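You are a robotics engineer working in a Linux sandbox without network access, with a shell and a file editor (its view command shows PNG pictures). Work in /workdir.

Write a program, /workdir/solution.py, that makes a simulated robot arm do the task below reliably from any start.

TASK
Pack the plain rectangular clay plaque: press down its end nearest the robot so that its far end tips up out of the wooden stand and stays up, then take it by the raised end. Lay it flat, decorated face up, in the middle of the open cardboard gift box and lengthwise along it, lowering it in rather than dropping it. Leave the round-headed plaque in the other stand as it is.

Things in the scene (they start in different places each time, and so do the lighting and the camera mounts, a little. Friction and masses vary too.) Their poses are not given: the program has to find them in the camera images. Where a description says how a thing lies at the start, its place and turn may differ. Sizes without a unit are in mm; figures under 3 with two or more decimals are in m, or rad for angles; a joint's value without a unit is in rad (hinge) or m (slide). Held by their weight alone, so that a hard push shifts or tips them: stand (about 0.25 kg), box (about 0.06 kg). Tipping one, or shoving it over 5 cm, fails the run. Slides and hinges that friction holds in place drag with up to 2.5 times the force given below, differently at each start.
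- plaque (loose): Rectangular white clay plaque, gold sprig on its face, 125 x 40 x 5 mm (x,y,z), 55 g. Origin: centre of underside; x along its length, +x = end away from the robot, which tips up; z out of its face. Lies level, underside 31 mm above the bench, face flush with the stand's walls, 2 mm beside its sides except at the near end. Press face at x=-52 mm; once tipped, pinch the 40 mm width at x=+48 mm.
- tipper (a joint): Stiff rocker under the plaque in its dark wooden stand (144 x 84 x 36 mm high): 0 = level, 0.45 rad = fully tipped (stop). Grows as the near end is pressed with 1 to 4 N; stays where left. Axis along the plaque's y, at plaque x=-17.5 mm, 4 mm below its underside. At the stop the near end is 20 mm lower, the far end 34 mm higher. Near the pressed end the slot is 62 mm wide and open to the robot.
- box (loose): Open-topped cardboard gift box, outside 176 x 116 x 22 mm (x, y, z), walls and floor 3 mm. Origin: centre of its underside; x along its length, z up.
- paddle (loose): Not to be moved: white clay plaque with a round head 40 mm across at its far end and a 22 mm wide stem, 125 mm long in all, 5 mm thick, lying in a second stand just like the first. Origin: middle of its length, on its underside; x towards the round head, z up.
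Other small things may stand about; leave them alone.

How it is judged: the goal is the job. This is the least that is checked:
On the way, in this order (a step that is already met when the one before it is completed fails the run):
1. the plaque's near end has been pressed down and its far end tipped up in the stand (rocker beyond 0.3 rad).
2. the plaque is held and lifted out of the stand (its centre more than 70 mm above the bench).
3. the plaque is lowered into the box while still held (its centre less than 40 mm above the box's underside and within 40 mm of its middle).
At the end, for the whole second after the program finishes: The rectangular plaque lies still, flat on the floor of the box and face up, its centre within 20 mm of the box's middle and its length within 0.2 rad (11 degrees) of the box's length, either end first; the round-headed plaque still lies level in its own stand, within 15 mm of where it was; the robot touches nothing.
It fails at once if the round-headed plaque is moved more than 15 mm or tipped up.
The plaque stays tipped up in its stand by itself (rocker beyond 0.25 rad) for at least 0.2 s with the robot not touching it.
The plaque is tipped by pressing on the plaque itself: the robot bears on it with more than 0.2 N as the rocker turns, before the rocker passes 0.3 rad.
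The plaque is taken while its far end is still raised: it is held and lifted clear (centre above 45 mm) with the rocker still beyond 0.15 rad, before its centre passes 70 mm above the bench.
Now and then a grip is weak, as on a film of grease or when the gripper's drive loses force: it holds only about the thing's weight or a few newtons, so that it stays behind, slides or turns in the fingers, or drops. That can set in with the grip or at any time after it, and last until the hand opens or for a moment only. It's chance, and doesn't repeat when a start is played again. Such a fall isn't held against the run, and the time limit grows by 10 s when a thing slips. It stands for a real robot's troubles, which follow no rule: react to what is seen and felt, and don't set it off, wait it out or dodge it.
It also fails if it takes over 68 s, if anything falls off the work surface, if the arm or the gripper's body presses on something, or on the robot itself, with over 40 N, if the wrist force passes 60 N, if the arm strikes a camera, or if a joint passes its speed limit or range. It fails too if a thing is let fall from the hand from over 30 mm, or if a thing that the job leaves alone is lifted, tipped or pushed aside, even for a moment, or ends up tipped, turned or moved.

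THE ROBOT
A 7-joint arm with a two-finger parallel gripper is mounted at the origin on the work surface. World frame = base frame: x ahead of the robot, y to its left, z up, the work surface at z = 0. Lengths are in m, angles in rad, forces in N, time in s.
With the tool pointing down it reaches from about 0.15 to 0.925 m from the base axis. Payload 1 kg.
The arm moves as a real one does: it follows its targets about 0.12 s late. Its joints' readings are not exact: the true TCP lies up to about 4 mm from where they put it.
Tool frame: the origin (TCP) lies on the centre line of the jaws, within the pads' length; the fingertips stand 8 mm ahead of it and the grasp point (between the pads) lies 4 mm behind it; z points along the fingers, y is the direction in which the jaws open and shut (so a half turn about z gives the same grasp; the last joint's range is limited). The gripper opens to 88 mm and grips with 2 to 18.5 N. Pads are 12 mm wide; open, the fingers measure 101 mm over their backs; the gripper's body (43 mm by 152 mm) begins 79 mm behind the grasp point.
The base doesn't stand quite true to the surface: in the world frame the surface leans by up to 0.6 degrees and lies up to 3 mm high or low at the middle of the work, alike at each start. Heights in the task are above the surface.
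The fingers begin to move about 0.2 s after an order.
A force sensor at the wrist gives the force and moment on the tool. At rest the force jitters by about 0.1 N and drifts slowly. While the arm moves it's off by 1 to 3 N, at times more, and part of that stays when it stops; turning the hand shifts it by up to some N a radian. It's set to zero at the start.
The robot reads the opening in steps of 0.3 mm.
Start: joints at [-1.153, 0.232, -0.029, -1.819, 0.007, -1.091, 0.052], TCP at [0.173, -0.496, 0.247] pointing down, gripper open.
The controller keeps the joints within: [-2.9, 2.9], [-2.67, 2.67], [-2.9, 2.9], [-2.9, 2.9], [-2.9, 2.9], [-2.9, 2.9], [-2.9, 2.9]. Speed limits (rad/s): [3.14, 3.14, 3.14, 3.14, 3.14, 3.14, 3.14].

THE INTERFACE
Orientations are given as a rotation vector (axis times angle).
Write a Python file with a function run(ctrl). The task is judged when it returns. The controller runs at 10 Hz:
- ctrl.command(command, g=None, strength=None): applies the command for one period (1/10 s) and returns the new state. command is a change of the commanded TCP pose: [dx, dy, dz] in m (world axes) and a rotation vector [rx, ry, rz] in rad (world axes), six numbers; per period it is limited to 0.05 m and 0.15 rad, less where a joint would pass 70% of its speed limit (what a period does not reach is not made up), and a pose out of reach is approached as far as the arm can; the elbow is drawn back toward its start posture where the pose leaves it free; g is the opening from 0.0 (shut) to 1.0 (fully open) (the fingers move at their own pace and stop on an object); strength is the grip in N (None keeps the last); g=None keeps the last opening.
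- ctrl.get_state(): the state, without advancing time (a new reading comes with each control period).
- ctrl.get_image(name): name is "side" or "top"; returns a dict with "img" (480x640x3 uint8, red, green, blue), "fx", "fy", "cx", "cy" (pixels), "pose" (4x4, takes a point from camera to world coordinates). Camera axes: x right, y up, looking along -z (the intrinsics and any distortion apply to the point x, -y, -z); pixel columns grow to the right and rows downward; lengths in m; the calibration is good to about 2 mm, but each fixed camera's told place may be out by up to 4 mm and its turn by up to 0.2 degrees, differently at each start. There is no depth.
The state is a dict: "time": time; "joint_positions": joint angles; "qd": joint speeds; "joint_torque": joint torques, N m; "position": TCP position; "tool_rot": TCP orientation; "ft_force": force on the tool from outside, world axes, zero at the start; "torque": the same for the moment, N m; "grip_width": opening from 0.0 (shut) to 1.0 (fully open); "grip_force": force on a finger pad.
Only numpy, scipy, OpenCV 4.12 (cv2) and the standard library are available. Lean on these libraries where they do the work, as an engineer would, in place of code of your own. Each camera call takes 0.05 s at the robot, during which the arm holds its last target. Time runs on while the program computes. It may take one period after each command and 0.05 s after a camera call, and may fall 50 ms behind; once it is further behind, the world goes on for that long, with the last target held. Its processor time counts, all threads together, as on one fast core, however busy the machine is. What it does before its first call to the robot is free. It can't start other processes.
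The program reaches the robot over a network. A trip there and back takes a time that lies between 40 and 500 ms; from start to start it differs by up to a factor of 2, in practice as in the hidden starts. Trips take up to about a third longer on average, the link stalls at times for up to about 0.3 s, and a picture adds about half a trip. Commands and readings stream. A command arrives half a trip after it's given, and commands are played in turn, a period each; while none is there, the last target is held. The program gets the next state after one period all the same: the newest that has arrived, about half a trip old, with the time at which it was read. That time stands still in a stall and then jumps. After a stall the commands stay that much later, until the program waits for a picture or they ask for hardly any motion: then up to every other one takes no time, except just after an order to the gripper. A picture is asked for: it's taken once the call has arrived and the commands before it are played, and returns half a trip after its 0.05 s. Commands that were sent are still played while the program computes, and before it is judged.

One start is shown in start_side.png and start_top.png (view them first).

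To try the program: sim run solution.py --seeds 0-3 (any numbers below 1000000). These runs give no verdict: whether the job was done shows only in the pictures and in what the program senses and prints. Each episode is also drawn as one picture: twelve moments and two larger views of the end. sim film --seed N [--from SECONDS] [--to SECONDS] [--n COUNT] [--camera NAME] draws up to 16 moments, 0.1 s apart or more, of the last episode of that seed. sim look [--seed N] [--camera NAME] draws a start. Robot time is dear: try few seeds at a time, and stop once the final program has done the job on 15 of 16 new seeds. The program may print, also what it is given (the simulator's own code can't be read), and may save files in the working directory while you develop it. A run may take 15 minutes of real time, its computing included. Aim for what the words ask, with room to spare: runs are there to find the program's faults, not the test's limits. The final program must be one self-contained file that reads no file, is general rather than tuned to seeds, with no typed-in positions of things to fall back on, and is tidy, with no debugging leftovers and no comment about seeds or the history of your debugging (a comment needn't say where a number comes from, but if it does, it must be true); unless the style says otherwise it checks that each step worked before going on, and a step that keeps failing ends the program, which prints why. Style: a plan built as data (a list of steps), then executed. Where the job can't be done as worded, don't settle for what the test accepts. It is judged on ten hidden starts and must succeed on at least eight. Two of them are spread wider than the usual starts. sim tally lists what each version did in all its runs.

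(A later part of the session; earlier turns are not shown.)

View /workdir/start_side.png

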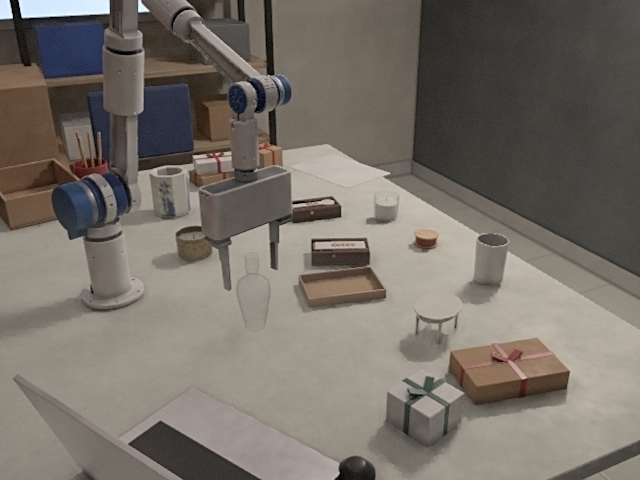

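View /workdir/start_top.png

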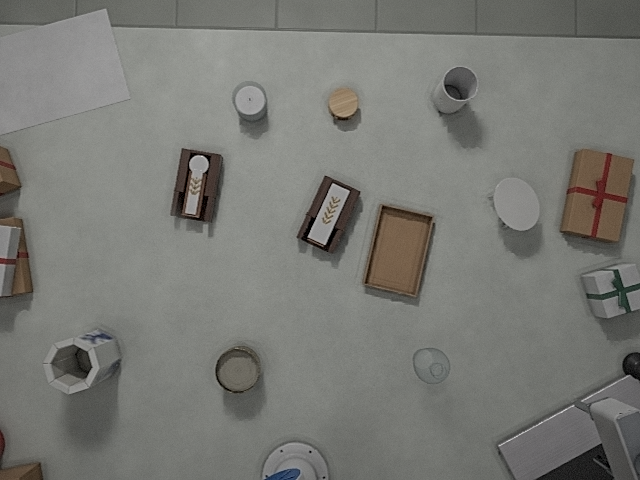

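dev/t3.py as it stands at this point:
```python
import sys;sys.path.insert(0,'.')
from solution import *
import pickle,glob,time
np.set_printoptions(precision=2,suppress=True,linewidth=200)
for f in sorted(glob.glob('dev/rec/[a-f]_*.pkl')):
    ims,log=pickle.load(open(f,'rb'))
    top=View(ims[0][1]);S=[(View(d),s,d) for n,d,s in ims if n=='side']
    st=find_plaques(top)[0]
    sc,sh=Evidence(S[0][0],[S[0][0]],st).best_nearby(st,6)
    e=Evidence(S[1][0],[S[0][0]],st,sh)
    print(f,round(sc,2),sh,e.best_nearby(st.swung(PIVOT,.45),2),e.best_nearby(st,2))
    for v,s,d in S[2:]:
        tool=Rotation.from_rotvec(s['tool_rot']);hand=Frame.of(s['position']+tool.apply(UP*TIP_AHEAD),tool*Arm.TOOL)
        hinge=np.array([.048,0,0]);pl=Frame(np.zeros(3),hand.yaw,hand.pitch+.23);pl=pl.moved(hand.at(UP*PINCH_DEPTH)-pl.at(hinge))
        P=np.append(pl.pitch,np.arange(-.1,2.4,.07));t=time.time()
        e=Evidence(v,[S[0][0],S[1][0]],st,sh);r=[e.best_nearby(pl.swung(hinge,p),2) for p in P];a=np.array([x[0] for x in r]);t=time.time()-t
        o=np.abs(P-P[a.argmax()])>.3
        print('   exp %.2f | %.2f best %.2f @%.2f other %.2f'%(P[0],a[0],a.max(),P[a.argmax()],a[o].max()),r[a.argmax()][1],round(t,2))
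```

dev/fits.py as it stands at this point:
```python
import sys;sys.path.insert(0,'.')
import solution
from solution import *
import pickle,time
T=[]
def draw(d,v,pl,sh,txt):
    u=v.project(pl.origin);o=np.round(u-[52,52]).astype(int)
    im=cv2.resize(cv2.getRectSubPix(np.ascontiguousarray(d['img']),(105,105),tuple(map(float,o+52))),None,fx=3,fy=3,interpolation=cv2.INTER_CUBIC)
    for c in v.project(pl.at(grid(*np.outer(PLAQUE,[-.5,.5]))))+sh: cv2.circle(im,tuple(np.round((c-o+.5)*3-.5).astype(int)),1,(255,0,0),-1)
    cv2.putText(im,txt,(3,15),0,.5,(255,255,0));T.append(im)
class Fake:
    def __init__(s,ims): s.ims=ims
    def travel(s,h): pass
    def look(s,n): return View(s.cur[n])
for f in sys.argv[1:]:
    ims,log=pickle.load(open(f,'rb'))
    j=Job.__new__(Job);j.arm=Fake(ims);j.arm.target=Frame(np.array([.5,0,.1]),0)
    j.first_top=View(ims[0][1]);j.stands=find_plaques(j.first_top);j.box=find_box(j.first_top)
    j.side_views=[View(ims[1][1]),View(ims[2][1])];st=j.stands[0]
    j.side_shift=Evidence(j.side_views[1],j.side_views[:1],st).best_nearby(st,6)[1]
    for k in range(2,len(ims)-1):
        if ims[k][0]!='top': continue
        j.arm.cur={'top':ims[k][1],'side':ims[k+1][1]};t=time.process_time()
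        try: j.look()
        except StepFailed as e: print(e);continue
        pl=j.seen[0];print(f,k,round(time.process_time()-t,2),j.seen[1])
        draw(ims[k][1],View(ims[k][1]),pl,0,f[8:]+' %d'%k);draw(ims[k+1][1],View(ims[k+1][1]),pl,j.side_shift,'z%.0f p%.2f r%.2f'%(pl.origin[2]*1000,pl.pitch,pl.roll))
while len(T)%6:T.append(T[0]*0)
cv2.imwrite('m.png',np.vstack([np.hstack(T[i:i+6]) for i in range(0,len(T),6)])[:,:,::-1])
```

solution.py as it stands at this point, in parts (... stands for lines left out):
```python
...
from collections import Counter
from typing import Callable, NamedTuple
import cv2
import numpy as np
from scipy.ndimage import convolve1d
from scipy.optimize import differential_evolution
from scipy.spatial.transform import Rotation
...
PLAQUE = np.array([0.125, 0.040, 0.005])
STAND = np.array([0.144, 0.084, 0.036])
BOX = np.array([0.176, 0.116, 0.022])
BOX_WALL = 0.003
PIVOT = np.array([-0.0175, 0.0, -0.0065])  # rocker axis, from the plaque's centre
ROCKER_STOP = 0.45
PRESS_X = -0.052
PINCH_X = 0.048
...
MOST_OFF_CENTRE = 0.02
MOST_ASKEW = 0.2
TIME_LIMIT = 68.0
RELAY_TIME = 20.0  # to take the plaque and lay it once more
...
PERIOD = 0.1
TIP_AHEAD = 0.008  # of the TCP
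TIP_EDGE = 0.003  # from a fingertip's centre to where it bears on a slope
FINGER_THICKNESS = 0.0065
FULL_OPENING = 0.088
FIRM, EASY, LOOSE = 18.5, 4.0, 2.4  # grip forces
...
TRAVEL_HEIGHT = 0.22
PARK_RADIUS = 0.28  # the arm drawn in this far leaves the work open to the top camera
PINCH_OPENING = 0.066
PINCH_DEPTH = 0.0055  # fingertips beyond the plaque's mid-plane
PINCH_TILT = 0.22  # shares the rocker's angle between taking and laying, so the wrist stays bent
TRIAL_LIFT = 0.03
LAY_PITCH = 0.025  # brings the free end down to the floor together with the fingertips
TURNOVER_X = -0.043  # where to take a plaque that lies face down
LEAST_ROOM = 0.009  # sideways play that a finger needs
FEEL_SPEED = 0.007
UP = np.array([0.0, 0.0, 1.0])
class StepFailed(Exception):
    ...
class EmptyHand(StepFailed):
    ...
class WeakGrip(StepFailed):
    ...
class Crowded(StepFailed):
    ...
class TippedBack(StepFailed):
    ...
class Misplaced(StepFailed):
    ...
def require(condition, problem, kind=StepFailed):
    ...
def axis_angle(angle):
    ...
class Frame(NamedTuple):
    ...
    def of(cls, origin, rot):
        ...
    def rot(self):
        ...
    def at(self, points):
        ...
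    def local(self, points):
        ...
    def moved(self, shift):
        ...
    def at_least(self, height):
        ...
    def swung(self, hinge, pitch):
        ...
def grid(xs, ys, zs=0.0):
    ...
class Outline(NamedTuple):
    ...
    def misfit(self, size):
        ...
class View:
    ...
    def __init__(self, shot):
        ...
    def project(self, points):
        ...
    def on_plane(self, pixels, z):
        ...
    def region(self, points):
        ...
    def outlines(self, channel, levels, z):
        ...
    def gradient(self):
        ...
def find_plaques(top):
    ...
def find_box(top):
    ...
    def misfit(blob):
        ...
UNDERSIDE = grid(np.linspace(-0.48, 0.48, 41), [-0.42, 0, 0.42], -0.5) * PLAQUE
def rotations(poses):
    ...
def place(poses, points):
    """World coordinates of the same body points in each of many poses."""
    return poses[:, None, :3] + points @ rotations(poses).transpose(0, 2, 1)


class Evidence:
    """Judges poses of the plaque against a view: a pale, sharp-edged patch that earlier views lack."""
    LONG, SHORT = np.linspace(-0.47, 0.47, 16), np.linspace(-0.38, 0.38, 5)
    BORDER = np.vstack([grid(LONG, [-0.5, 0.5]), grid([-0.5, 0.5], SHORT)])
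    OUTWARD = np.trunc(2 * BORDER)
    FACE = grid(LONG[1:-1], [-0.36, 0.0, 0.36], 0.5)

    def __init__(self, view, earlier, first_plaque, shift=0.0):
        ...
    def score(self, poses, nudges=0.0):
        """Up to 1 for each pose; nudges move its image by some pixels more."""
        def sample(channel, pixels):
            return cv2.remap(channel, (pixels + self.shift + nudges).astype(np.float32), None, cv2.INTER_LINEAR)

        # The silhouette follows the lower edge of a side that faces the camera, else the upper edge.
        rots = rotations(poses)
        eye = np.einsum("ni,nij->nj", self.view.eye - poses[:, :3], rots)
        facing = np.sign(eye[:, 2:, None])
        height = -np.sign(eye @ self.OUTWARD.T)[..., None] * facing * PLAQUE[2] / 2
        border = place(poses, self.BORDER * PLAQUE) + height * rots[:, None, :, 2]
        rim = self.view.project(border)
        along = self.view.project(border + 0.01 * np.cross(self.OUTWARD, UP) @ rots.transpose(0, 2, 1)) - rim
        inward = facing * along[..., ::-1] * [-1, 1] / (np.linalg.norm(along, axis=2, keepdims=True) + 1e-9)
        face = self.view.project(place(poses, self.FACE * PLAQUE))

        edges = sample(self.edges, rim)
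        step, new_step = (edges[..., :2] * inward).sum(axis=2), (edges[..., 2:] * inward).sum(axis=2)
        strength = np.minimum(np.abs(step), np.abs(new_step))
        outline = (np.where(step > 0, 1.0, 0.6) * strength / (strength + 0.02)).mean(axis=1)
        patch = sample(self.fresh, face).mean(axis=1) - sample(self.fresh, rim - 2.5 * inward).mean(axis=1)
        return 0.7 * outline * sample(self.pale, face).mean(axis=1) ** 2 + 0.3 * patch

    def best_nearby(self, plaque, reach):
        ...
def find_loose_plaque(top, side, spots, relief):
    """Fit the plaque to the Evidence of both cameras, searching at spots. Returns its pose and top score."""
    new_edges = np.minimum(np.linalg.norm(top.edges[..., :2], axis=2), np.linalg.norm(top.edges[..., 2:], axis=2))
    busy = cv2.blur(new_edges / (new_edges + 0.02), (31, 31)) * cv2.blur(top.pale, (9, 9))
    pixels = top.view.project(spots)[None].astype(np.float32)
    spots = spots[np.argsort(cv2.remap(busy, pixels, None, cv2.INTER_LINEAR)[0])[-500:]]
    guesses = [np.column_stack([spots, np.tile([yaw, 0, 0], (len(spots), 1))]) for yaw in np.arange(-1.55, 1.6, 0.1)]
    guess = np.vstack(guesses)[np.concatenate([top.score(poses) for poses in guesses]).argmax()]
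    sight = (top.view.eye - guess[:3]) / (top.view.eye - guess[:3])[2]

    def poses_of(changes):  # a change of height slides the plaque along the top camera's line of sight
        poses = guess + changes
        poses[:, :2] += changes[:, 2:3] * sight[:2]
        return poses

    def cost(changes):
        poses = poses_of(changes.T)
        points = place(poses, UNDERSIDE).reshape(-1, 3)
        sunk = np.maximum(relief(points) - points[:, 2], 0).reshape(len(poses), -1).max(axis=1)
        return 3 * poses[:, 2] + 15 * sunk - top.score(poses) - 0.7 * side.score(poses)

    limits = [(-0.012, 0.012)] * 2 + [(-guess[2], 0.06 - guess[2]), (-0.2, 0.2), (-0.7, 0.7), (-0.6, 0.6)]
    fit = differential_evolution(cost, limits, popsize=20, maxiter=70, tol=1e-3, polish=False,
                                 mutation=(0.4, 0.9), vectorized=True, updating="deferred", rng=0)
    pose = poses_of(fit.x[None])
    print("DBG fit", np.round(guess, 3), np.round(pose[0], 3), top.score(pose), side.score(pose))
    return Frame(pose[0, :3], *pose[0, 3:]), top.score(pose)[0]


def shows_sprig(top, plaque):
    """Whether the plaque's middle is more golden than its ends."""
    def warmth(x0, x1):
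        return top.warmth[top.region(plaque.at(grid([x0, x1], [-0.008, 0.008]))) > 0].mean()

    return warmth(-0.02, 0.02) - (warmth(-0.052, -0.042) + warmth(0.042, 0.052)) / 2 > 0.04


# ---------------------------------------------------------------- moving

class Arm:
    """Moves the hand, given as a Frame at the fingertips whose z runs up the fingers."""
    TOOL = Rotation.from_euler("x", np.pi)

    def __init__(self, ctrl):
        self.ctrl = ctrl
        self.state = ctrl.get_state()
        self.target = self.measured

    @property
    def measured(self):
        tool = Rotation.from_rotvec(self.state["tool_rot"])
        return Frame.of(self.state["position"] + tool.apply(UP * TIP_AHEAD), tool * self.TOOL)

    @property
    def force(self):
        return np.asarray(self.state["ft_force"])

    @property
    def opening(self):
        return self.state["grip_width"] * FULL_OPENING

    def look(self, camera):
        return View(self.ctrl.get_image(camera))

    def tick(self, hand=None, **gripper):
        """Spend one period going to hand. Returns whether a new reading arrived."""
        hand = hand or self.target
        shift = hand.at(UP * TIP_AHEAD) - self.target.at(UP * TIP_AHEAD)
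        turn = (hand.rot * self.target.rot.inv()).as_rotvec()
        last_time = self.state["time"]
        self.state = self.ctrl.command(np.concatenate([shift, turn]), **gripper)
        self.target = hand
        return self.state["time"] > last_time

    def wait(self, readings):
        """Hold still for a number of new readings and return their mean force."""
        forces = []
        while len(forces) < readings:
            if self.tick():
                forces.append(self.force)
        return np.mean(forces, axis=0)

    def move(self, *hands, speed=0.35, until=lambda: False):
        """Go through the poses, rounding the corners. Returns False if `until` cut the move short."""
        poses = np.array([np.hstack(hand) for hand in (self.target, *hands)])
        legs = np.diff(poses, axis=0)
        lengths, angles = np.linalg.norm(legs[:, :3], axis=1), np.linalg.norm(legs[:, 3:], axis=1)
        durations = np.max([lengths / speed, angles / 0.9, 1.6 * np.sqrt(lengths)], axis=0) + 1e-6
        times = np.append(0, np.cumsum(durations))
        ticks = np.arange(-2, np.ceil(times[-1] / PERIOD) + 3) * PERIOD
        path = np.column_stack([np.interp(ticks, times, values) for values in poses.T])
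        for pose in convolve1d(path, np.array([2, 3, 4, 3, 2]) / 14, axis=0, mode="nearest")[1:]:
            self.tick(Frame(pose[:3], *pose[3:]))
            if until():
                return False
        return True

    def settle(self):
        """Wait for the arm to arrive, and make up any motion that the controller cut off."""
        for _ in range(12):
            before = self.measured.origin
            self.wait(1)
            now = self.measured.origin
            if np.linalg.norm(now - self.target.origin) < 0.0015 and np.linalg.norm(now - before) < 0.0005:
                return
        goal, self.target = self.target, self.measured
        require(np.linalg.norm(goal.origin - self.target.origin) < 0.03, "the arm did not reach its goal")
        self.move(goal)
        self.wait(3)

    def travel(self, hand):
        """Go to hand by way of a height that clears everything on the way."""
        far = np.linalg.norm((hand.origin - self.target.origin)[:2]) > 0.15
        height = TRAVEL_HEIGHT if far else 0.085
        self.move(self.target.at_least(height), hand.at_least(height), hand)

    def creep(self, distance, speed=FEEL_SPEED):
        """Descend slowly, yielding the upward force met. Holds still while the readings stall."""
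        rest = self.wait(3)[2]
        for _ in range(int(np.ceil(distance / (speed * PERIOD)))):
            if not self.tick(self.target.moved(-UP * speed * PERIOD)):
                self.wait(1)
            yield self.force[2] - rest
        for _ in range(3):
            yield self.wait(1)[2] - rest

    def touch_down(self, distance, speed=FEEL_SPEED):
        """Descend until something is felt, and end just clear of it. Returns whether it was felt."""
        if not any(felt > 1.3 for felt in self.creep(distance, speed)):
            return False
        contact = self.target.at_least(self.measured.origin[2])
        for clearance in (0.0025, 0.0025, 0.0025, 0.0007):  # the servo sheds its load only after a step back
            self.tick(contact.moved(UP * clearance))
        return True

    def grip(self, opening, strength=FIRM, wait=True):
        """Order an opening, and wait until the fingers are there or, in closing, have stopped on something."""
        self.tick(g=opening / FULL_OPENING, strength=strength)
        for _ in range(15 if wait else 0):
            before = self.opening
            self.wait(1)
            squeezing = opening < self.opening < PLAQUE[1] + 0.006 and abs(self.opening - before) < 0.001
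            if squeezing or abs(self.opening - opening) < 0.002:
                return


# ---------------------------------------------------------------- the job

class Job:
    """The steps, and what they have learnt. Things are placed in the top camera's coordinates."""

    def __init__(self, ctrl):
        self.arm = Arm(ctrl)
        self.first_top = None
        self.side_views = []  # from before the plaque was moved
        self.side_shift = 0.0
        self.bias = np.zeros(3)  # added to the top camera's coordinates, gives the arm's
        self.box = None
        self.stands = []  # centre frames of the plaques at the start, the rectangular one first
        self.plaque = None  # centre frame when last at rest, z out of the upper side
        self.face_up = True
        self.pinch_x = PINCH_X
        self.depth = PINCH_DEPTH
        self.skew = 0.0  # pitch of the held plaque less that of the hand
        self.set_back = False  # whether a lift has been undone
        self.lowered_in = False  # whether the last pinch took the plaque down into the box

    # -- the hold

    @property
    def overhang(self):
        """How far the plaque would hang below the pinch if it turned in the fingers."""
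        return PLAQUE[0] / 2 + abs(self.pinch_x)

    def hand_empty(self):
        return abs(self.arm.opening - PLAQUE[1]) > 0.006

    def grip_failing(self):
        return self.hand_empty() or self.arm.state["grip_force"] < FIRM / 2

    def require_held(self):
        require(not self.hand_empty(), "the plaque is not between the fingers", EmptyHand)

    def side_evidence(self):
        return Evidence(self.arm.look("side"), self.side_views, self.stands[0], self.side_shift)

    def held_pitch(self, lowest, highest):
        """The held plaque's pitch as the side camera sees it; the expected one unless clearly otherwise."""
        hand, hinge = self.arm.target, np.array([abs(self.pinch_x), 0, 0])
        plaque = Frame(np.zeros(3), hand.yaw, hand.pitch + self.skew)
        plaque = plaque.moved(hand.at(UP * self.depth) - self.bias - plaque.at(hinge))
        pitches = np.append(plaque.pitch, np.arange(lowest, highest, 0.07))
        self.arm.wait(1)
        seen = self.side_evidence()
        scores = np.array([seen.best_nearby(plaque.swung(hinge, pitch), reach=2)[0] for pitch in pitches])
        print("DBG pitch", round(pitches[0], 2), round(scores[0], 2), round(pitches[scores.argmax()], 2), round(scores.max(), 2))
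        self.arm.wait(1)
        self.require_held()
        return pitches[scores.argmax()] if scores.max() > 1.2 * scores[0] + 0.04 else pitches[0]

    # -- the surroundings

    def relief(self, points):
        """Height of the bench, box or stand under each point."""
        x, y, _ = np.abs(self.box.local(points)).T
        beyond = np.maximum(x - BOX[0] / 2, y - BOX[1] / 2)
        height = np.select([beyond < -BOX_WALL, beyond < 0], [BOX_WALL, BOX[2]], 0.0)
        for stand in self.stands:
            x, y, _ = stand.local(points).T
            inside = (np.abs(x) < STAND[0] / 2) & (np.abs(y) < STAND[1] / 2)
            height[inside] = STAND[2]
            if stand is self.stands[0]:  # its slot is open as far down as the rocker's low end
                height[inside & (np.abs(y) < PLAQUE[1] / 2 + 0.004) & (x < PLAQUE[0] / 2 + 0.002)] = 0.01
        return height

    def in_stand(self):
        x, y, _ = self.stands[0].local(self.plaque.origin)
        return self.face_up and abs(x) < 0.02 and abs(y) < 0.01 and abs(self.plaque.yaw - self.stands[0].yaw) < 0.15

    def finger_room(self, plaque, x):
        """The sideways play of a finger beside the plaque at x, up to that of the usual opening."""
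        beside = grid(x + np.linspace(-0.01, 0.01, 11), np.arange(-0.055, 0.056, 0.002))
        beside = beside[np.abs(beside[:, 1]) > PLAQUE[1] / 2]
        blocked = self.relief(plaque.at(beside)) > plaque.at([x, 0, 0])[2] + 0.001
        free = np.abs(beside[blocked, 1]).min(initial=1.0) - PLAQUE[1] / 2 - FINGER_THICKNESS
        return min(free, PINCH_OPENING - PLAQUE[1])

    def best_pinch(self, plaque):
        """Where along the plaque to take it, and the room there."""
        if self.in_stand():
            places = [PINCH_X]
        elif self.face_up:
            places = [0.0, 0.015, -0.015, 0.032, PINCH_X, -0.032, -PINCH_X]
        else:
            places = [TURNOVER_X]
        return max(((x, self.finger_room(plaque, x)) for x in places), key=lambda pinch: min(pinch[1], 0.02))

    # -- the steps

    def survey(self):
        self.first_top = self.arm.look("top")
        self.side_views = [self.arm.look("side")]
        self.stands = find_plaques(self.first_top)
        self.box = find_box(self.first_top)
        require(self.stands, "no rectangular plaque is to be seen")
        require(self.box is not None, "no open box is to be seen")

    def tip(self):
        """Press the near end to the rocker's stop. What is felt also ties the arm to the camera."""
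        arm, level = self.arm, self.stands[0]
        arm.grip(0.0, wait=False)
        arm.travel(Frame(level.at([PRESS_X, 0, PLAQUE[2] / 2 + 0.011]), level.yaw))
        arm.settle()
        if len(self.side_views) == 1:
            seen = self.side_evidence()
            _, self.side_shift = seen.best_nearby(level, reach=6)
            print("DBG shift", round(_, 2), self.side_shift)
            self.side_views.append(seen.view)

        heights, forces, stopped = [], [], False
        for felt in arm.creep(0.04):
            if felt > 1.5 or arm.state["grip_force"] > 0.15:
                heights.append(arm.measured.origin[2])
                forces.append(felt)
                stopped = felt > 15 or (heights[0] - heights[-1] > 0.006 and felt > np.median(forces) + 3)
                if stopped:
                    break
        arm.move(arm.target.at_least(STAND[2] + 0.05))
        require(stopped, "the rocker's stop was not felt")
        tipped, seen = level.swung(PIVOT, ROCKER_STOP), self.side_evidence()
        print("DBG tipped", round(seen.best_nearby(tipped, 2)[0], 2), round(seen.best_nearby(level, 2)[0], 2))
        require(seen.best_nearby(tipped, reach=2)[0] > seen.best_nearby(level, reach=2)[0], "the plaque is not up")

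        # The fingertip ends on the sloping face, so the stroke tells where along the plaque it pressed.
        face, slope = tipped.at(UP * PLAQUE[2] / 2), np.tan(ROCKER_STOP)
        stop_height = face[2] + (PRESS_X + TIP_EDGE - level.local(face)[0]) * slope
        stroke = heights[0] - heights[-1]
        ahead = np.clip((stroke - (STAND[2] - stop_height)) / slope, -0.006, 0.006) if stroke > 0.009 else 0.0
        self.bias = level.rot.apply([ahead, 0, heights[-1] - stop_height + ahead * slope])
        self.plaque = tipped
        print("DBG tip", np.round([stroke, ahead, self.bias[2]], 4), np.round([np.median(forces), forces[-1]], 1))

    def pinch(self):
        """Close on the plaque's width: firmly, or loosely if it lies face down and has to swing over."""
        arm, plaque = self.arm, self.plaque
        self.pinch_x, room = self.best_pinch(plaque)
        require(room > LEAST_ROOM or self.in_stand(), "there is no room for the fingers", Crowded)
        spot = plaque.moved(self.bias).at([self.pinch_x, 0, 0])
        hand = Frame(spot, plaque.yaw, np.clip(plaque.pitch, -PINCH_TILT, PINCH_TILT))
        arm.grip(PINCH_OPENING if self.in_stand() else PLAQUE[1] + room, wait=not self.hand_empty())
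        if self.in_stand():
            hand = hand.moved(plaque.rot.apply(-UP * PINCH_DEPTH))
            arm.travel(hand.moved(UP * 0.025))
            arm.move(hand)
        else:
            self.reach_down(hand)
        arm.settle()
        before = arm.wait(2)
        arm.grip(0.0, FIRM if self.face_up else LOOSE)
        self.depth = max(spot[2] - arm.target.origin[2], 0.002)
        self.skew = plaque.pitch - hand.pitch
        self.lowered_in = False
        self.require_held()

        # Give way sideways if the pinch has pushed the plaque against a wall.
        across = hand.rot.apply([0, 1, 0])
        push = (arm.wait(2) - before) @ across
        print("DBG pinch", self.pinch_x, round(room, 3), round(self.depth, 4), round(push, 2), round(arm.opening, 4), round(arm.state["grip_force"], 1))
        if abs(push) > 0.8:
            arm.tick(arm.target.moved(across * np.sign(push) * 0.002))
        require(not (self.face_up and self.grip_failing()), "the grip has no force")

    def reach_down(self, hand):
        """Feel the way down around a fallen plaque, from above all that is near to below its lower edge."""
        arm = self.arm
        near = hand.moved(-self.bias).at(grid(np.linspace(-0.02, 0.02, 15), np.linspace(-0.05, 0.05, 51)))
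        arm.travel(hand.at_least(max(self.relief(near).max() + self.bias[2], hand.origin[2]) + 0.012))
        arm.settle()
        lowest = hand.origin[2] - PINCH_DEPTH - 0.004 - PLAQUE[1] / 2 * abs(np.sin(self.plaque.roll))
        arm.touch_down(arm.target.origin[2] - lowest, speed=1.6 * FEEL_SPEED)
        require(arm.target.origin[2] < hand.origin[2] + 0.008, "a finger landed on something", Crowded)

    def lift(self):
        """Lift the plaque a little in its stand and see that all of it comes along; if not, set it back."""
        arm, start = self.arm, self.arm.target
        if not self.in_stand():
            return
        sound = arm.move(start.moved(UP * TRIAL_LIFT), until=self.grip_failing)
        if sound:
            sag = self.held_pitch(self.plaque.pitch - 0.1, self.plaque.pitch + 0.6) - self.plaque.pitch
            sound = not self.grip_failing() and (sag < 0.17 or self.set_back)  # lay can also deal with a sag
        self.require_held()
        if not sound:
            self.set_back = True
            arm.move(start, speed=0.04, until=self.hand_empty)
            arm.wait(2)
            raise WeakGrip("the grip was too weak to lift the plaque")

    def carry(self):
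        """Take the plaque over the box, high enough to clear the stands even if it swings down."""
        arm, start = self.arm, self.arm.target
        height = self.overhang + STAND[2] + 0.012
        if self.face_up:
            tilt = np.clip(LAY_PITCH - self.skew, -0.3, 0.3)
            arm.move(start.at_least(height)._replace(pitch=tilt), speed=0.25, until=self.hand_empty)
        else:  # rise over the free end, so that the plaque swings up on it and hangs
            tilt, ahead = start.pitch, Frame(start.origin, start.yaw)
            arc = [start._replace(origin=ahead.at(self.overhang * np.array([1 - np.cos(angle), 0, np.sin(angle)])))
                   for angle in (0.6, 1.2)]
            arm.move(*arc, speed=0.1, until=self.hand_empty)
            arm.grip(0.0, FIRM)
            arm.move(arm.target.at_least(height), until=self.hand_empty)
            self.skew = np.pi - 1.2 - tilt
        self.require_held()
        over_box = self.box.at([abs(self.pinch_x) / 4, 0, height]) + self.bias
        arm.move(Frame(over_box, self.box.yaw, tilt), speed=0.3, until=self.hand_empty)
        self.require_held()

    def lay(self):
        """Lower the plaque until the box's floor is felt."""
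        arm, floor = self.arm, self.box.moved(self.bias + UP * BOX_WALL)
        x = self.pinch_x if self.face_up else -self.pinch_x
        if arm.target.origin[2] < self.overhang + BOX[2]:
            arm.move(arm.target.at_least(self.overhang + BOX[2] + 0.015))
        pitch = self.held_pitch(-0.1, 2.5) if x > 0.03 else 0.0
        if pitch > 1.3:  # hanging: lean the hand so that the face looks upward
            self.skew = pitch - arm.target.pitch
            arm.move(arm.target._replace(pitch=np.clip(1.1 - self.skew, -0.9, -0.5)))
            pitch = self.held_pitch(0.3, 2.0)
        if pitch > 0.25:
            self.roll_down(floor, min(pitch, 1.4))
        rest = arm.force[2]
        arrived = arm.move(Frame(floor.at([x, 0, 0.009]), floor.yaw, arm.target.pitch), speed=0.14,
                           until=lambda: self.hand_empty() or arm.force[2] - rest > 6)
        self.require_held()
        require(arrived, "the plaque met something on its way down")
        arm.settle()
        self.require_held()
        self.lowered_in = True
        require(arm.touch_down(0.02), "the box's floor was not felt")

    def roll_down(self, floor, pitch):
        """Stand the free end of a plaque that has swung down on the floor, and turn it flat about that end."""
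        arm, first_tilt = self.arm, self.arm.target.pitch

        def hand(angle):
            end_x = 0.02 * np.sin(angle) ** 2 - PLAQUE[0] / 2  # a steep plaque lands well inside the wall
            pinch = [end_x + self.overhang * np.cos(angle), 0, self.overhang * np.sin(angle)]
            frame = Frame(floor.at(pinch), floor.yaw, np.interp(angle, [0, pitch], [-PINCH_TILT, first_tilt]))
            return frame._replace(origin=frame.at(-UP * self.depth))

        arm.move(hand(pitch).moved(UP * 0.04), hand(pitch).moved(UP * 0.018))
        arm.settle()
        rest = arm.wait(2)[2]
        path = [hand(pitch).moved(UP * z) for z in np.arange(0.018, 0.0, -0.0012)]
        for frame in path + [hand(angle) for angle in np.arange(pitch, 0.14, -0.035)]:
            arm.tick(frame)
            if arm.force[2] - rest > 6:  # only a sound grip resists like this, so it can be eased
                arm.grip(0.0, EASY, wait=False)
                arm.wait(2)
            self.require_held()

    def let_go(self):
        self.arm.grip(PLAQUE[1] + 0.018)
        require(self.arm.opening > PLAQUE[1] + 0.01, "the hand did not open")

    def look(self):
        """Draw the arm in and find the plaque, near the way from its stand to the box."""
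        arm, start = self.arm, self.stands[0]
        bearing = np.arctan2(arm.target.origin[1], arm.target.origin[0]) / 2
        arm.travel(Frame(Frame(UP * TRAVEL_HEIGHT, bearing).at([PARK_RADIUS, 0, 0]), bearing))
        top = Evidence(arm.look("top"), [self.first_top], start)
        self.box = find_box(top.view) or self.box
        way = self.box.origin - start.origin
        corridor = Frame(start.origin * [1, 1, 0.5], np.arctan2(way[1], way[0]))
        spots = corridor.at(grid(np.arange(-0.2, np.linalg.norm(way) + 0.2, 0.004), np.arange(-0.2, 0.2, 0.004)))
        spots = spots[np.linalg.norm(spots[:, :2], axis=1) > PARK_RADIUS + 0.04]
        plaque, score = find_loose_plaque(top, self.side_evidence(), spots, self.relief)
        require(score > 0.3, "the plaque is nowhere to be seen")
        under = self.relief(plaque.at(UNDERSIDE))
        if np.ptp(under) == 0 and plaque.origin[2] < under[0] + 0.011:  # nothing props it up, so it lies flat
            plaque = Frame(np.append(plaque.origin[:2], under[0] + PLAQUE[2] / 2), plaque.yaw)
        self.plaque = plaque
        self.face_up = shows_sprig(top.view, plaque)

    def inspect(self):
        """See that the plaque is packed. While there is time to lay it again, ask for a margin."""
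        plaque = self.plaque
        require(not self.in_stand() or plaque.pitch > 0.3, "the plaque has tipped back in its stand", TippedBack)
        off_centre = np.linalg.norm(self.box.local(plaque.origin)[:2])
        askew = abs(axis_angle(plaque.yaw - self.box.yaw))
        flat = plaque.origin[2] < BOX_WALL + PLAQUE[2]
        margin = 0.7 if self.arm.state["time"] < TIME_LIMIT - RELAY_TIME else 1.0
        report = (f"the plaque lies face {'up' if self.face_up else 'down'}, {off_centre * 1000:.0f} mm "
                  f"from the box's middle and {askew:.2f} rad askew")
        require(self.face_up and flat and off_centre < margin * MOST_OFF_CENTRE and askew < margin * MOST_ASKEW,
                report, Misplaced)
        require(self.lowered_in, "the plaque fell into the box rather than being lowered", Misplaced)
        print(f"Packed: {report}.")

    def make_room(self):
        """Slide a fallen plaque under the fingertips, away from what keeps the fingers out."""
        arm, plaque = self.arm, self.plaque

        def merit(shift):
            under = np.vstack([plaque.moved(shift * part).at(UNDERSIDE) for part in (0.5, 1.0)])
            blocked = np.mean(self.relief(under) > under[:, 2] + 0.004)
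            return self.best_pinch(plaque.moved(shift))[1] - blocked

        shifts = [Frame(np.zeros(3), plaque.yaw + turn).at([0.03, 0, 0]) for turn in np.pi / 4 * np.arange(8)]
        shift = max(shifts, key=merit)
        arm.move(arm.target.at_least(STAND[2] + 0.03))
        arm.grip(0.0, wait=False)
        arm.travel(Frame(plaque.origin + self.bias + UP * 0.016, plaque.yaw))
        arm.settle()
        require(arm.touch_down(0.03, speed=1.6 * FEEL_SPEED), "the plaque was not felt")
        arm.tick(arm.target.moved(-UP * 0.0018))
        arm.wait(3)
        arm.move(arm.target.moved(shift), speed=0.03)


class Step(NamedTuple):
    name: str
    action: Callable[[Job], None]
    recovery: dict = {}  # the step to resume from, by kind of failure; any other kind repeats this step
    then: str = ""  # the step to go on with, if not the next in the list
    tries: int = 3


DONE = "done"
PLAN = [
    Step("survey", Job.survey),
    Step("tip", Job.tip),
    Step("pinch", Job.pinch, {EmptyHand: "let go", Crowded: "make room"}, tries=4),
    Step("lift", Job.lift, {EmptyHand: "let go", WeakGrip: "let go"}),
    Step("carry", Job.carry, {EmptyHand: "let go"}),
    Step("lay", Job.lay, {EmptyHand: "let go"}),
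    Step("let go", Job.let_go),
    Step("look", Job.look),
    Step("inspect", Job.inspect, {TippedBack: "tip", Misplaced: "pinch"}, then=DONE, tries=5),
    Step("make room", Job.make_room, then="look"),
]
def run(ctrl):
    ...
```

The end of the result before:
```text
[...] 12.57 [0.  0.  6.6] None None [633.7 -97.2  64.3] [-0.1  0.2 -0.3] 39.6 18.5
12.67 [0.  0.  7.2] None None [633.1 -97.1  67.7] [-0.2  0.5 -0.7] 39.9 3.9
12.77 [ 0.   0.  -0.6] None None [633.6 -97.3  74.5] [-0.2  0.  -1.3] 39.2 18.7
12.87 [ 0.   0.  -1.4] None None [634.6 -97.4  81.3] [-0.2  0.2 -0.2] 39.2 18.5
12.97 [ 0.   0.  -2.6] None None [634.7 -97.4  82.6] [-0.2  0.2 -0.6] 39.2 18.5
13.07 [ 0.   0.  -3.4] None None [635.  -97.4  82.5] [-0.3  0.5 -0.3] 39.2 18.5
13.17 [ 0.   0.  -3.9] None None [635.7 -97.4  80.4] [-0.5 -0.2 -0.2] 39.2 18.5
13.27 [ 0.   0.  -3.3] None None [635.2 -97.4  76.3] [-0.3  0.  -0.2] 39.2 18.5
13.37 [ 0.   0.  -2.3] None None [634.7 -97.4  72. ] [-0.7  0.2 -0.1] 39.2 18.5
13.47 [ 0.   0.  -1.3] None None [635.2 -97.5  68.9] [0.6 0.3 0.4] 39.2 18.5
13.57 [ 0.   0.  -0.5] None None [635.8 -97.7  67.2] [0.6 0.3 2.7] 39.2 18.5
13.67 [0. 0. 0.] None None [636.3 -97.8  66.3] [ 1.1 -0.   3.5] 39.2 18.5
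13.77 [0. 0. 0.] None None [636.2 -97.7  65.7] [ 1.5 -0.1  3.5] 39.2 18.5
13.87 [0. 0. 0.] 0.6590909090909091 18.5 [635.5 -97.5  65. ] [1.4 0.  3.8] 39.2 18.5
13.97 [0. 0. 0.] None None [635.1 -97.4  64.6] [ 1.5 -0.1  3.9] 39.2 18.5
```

```bash
cd /workdir; sed -i 's/pl=j.seen\[0\]/pl=j.plaque/; s/j.seen\[1\]/j.face_up/' dev/fits.py; python3 dev/fits.py dev/rec/k_448516.pkl dev/rec/l_425590.pkl 2>&1 | tail -5; python3 -c "
import cv2,numpy as np
a=cv2.imread('pics/part_4_7.png');print(a.shape)
T=[cv2.resize(a[r*225+25:r*225+115,c*300+80:c*300+170],None,fx=3.5,fy=3.5,interpolation=cv2.INTER_CUBIC) for r in range(3) for c in range(4)]
cv2.imwrite('z.png',np.vstack([np.hstack(T[:6]),np.hstack(T[6:])]))"
```

View /workdir/m.png

View /workdir/z.png

```text
dev/rec/k_448516.pkl 5 0.58 False
DBG fit [ 0.594 -0.089  0.017 -0.25   0.     0.   ] [ 0.589 -0.087  0.039 -0.201  0.364 -0.134] [0.91427358] [0.7858969]
dev/rec/l_425590.pkl 4 0.46 True
DBG fit [ 0.639  0.244  0.017 -0.25   0.     0.   ] [ 0.639  0.247  0.009 -0.219  0.021 -0.073] [0.85267765] [0.79858171]
dev/rec/l_425590.pkl 8 0.44 True
(675, 1200, 3)
```

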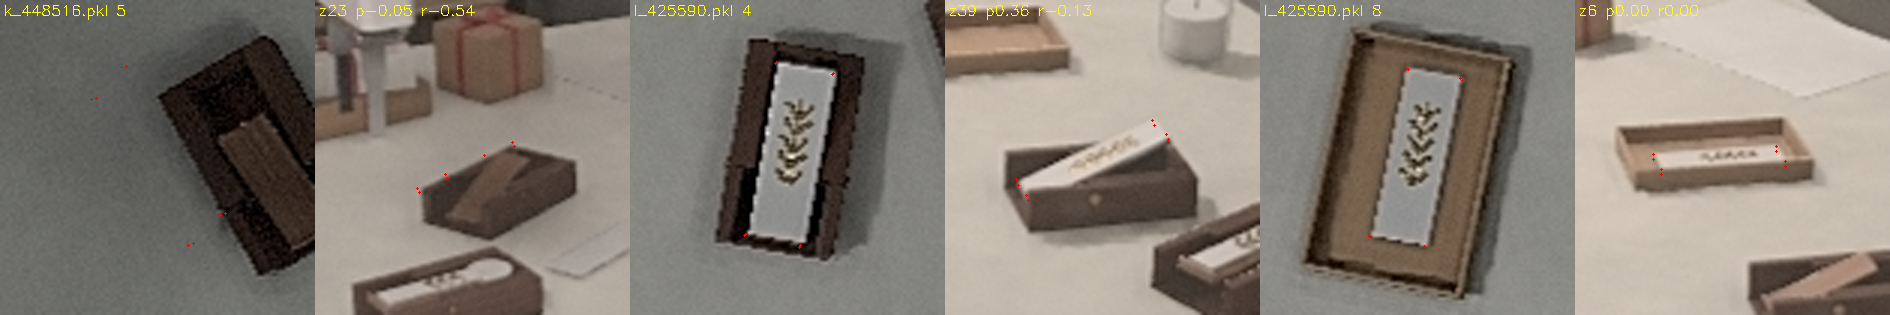

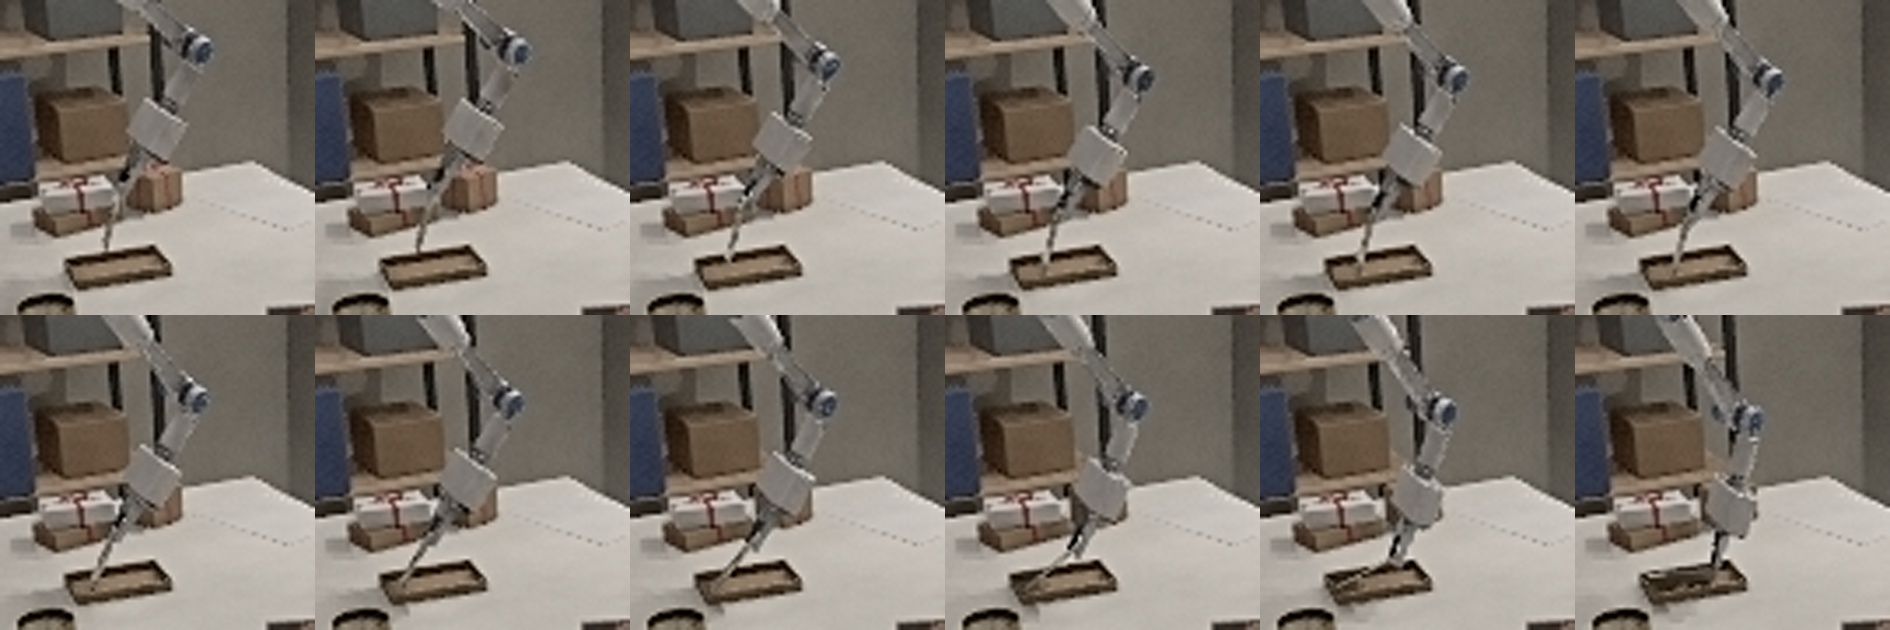

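```bash
cd /workdir; python3 - <<'E'
s=open('solution.py').read()
def rep(a,b):
    global s
    assert s.count(a)==1,(s.count(a),a)
    s=s.replace(a,b)
def between(a,b,new):
    global s
    i=s.index(a);j=s.index(b,i);s=s[:i]+new+s[j:]
rep('''    OUTWARD = np.trunc(2 * BORDER)
''','''    OUTWARD = np.trunc(2 * BORDER)
    SIDES = np.unique(OUTWARD, axis=0) @ OUTWARD.T > 0.5  # which points of the border make up each side
''')
rep('''        outline = (np.where(step > 0, 1.0, 0.6) * strength / (strength + 0.02)).mean(axis=1)
''','''        sides = (np.where(step > 0, 1.0, 0.6) * strength / (strength + 0.02)) @ self.SIDES.T / self.SIDES.sum(axis=1)
        outline = np.exp(np.average(np.log(sides + 0.02), axis=1, weights=self.SIDES.sum(axis=1)))
''')
between("    new_edges = np.minimum(","    sight =",'''    new_edges = np.minimum(np.linalg.norm(top.edges[..., :2], axis=2), np.linalg.norm(top.edges[..., 2:], axis=2))
    lively = cv2.blur(new_edges / (new_edges + 0.02) * top.pale, (29, 29)) * cv2.blur(top.pale, (13, 13)) ** 2
    pixels = top.view.project(spots)[None].astype(np.float32)
    spots = spots[np.argsort(cv2.remap(lively, pixels, None, cv2.INTER_LINEAR)[0])[-900:]]
    guesses = [np.column_stack([spots, np.tile([yaw, 0, 0], (len(spots), 1))]) for yaw in np.arange(-1.55, 1.6, 0.1)]
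    guess = np.vstack(guesses)[np.concatenate([top.score(poses) for poses in guesses]).argmax()]
''')
between("        for frame in path + [hand(angle)","    def let_go(",'''        for frame in path + [hand(angle) for angle in np.arange(pitch, 0.14, -0.035)]:
            arm.tick(frame)
            self.require_held()
            height = frame.origin[2] - floor.origin[2]
            self.lowered_in = height < 0.04
            if height < 0.75 * self.overhang:  # at a low angle the floor turns the plaque even in a firm grip
                arm.strength = FIRM
            elif arm.force[2] - rest > 6:  # only a sound grip resists like this, so it can be eased
                arm.strength = EASY
                arm.wait(3)

''')
rep('''        self.target = self.measured

    @property
    def measured''','''        self.target = self.measured
        self.strength = FIRM

    @property
    def measured''')
rep("def tick(self, hand=None, **gripper):","def tick(self, hand=None, g=None):")
rep("np.concatenate([shift, turn]), **gripper)","np.concatenate([shift, turn]), g=g, strength=self.strength)")
rep("        self.tick(g=opening / FULL_OPENING, strength=strength)\n","        self.strength = strength\n        self.tick(g=opening / FULL_OPENING)\n")
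rep('''    Step("make room", Job.make_room, then="look"),''','''    Step("make room", Job.make_room, {StepFailed: "look"}, then="look", tries=2),''')
open('solution.py','w').write(s)
E
python3 dev/fits.py dev/rec/[ghkl]_*.pkl 2>&1 | cut -c1-200; python3 dev/t3.py | cut -c1-150
```

View /workdir/m.png

```text
DBG fit [0.48  0.329 0.017 0.15  0.    0.   ] [ 0.481  0.328  0.022  0.047  0.235 -0.163] [0.7305071] [0.71729534]
dev/rec/g_414890.pkl 7 0.7 False
DBG fit [ 0.474  0.265  0.017 -1.05   0.     0.   ] [ 0.474  0.265  0.025 -1.028 -0.239  0.164] [0.73142222] [0.66461518]
dev/rec/g_414890.pkl 9 0.67 True
DBG fit [ 0.458  0.253  0.017 -1.15   0.     0.   ] [ 0.458  0.251  0.023 -1.111 -0.205  0.08 ] [0.71158215] [0.70919729]
dev/rec/g_414890.pkl 11 0.62 True
DBG fit [ 0.443  0.242  0.017 -0.75   0.     0.   ] [ 0.441  0.241  0.018 -0.766 -0.188  0.278] [0.59698267] [0.63155637]
dev/rec/g_414890.pkl 13 0.65 True
DBG fit [0.584 0.087 0.017 0.15  0.    0.   ] [ 0.583  0.084  0.048  0.187 -0.178 -0.041] [0.78818589] [0.73494315]
dev/rec/h_454530.pkl 5 0.63 True
DBG fit [ 0.669 -0.264  0.017  0.15   0.     0.   ] [ 0.669 -0.265  0.009  0.146 -0.    -0.1  ] [0.8965752] [0.85983692]
dev/rec/h_454530.pkl 7 0.6 True
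DBG fit [ 0.66  -0.262  0.017  0.15   0.     0.   ] [ 0.664 -0.266  0.009  0.178 -0.    -0.109] [0.88510728] [0.86359029]
dev/rec/h_454530.pkl 9 0.58 True
DBG fit [ 0.665 -0.265  0.017  0.15   0.     0.   ] [ 0.665 -0.266  0.009  0.185  0.007 -0.108] [0.89521106] [0.86388029]
dev/rec/h_454530.pkl 11 0.59 True
DBG fit [0.55  0.168 0.017 0.55  0.    0.   ] [ 0.55   0.168  0.005  0.521 -0.001 -0.135] [0.48541288] [0.28456746]
dev/rec/k_448516.pkl 5 0.66 False
DBG fit [ 0.594 -0.089  0.017 -0.25   0.     0.   ] [ 0.589 -0.087  0.039 -0.204  0.369 -0.121] [0.92661307] [0.79478123]
dev/rec/l_425590.pkl 4 0.67 True
DBG fit [ 0.639  0.244  0.017 -0.25   0.     0.   ] [ 0.639  0.247  0.009 -0.212  0.009 -0.073] [0.86583966] [0.81297379]
dev/rec/l_425590.pkl 8 0.61 True
DBG fit [ 0.511  0.186  0.017 -0.15   0.     0.   ] [ 0.51   0.187  0.006 -0.117 -0.    -0.007] [0.87923013] [0.81727962]
dev/rec/l_453126.pkl 6 0.63 True
dev/rec/a_417540.pkl 0.92 [3.  3.5] (np.float64(0.7054773525232994), array([1., 0.])) (np.float64(0.49195005527675706), array([ 0. , -1.5]))
   exp 0.45 | 0.54 best 0.67 @0.81 other 0.55 [-2. -2.] 0.09
   exp -0.00 | 0.58 best 0.69 @0.11 other 0.27 [-2. -1.] 0.08
dev/rec/a_418173.pkl 0.79 [-2.  0.] (np.float64(0.5301411832722627), array([0., 0.])) (np.float64(0.1599770264571988), array([-2.,  2.]))
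   exp 0.45 | 0.57 best 0.57 @0.45 other 0.35 [0.5 1.5] 0.08
   exp 0.00 | 0.72 best 0.72 @0.00 other 0.18 [-2.  1.] 0.09
dev/rec/a_427206.pkl 0.5 [-2.5 -2. ] (np.float64(0.6277189865024372), array([1.5, 0.5])) (np.float64(0.11555047995352069), array([0.5, 2. ]))
   exp 0.45 | 0.63 best 0.63 @0.46 other 0.45 [0. 2.] 0.08
   exp 0.00 | 0.35 best 0.45 @0.11 other 0.39 [2. 1.] 0.08
dev/rec/a_440465.pkl 0.67 [0.  3.5] (np.float64(0.7867785776937658), array([ 0., -2.])) (np.float64(0.22432021525456913), array([-1.5,  1. ]))
   exp 0.45 | 0.68 best 0.68 @0.45 other 0.37 [-2. -1.] 0.08
   exp -0.00 | 0.75 best 0.75 @-0.00 other 0.33 [-2. -1.] 0.08
dev/rec/b_426482.pkl 0.76 [ 5.5 -0.5] (np.float64(0.5886396568884065), array([-2., -2.])) (np.float64(0.13381905895549379), array([-1.5, -0.5]))
   exp 0.45 | 0.35 best 0.36 @0.53 other 0.25 [-2.  1.] 0.09
   exp 0.00 | 0.40 best 0.40 @0.00 other 0.28 [1. 0.] 0.09
dev/rec/c_427206.pkl 0.5 [-2.5 -2. ] (np.float64(0.6125350729369288), array([1.5, 0.5])) (np.float64(0.11264907232603034), array([0., 2.]))
   exp 0.45 | 0.65 best 0.66 @0.46 other 0.44 [1. 2.] 0.08
   exp 0.00 | 0.12 best 0.53 @1.79 other 0.35 [2. 2.] 0.08
   exp -0.52 | 0.20 best 0.57 @1.30 other 0.32 [2.  0.5] 0.08
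dev/rec/d_426482.pkl 0.76 [ 5.5 -0.5] (np.float64(0.5863835785645815), array([-2., -2.])) (np.float64(0.13407805147608484), array([-1.5, -0.5]))
   exp 0.45 | 0.35 best 0.37 @0.53 other 0.25 [-2.  1.] 0.08
   exp 0.03 | 0.12 best 0.44 @1.65 other 0.24 [-2. -1.] 0.08
   exp -0.52 | 0.14 best 0.34 @1.16 other 0.22 [-2.  -0.5] 0.08
dev/rec/e_414890.pkl 0.75 [-2.5 -0.5] (np.float64(0.6863229433901811), array([0. , 0.5])) (np.float64(0.18879568197041469), array([0., 2.]))
   exp 0.45 | 0.64 best 0.64 @0.45 other 0.39 [-2.  2.] 0.08
   exp 0.00 | 0.12 best 0.29 @1.79 other 0.19 [0. 2.] 0.08
dev/rec/f_454530.pkl 0.9 [-1. -1.] (np.float64(0.6406948334574333), array([0., 1.])) (np.float64(0.22620446303650896), array([-1.5, -0.5]))
   exp 0.45 | 0.75 best 0.75 @0.45 other 0.40 [0. 2.] 0.08
```

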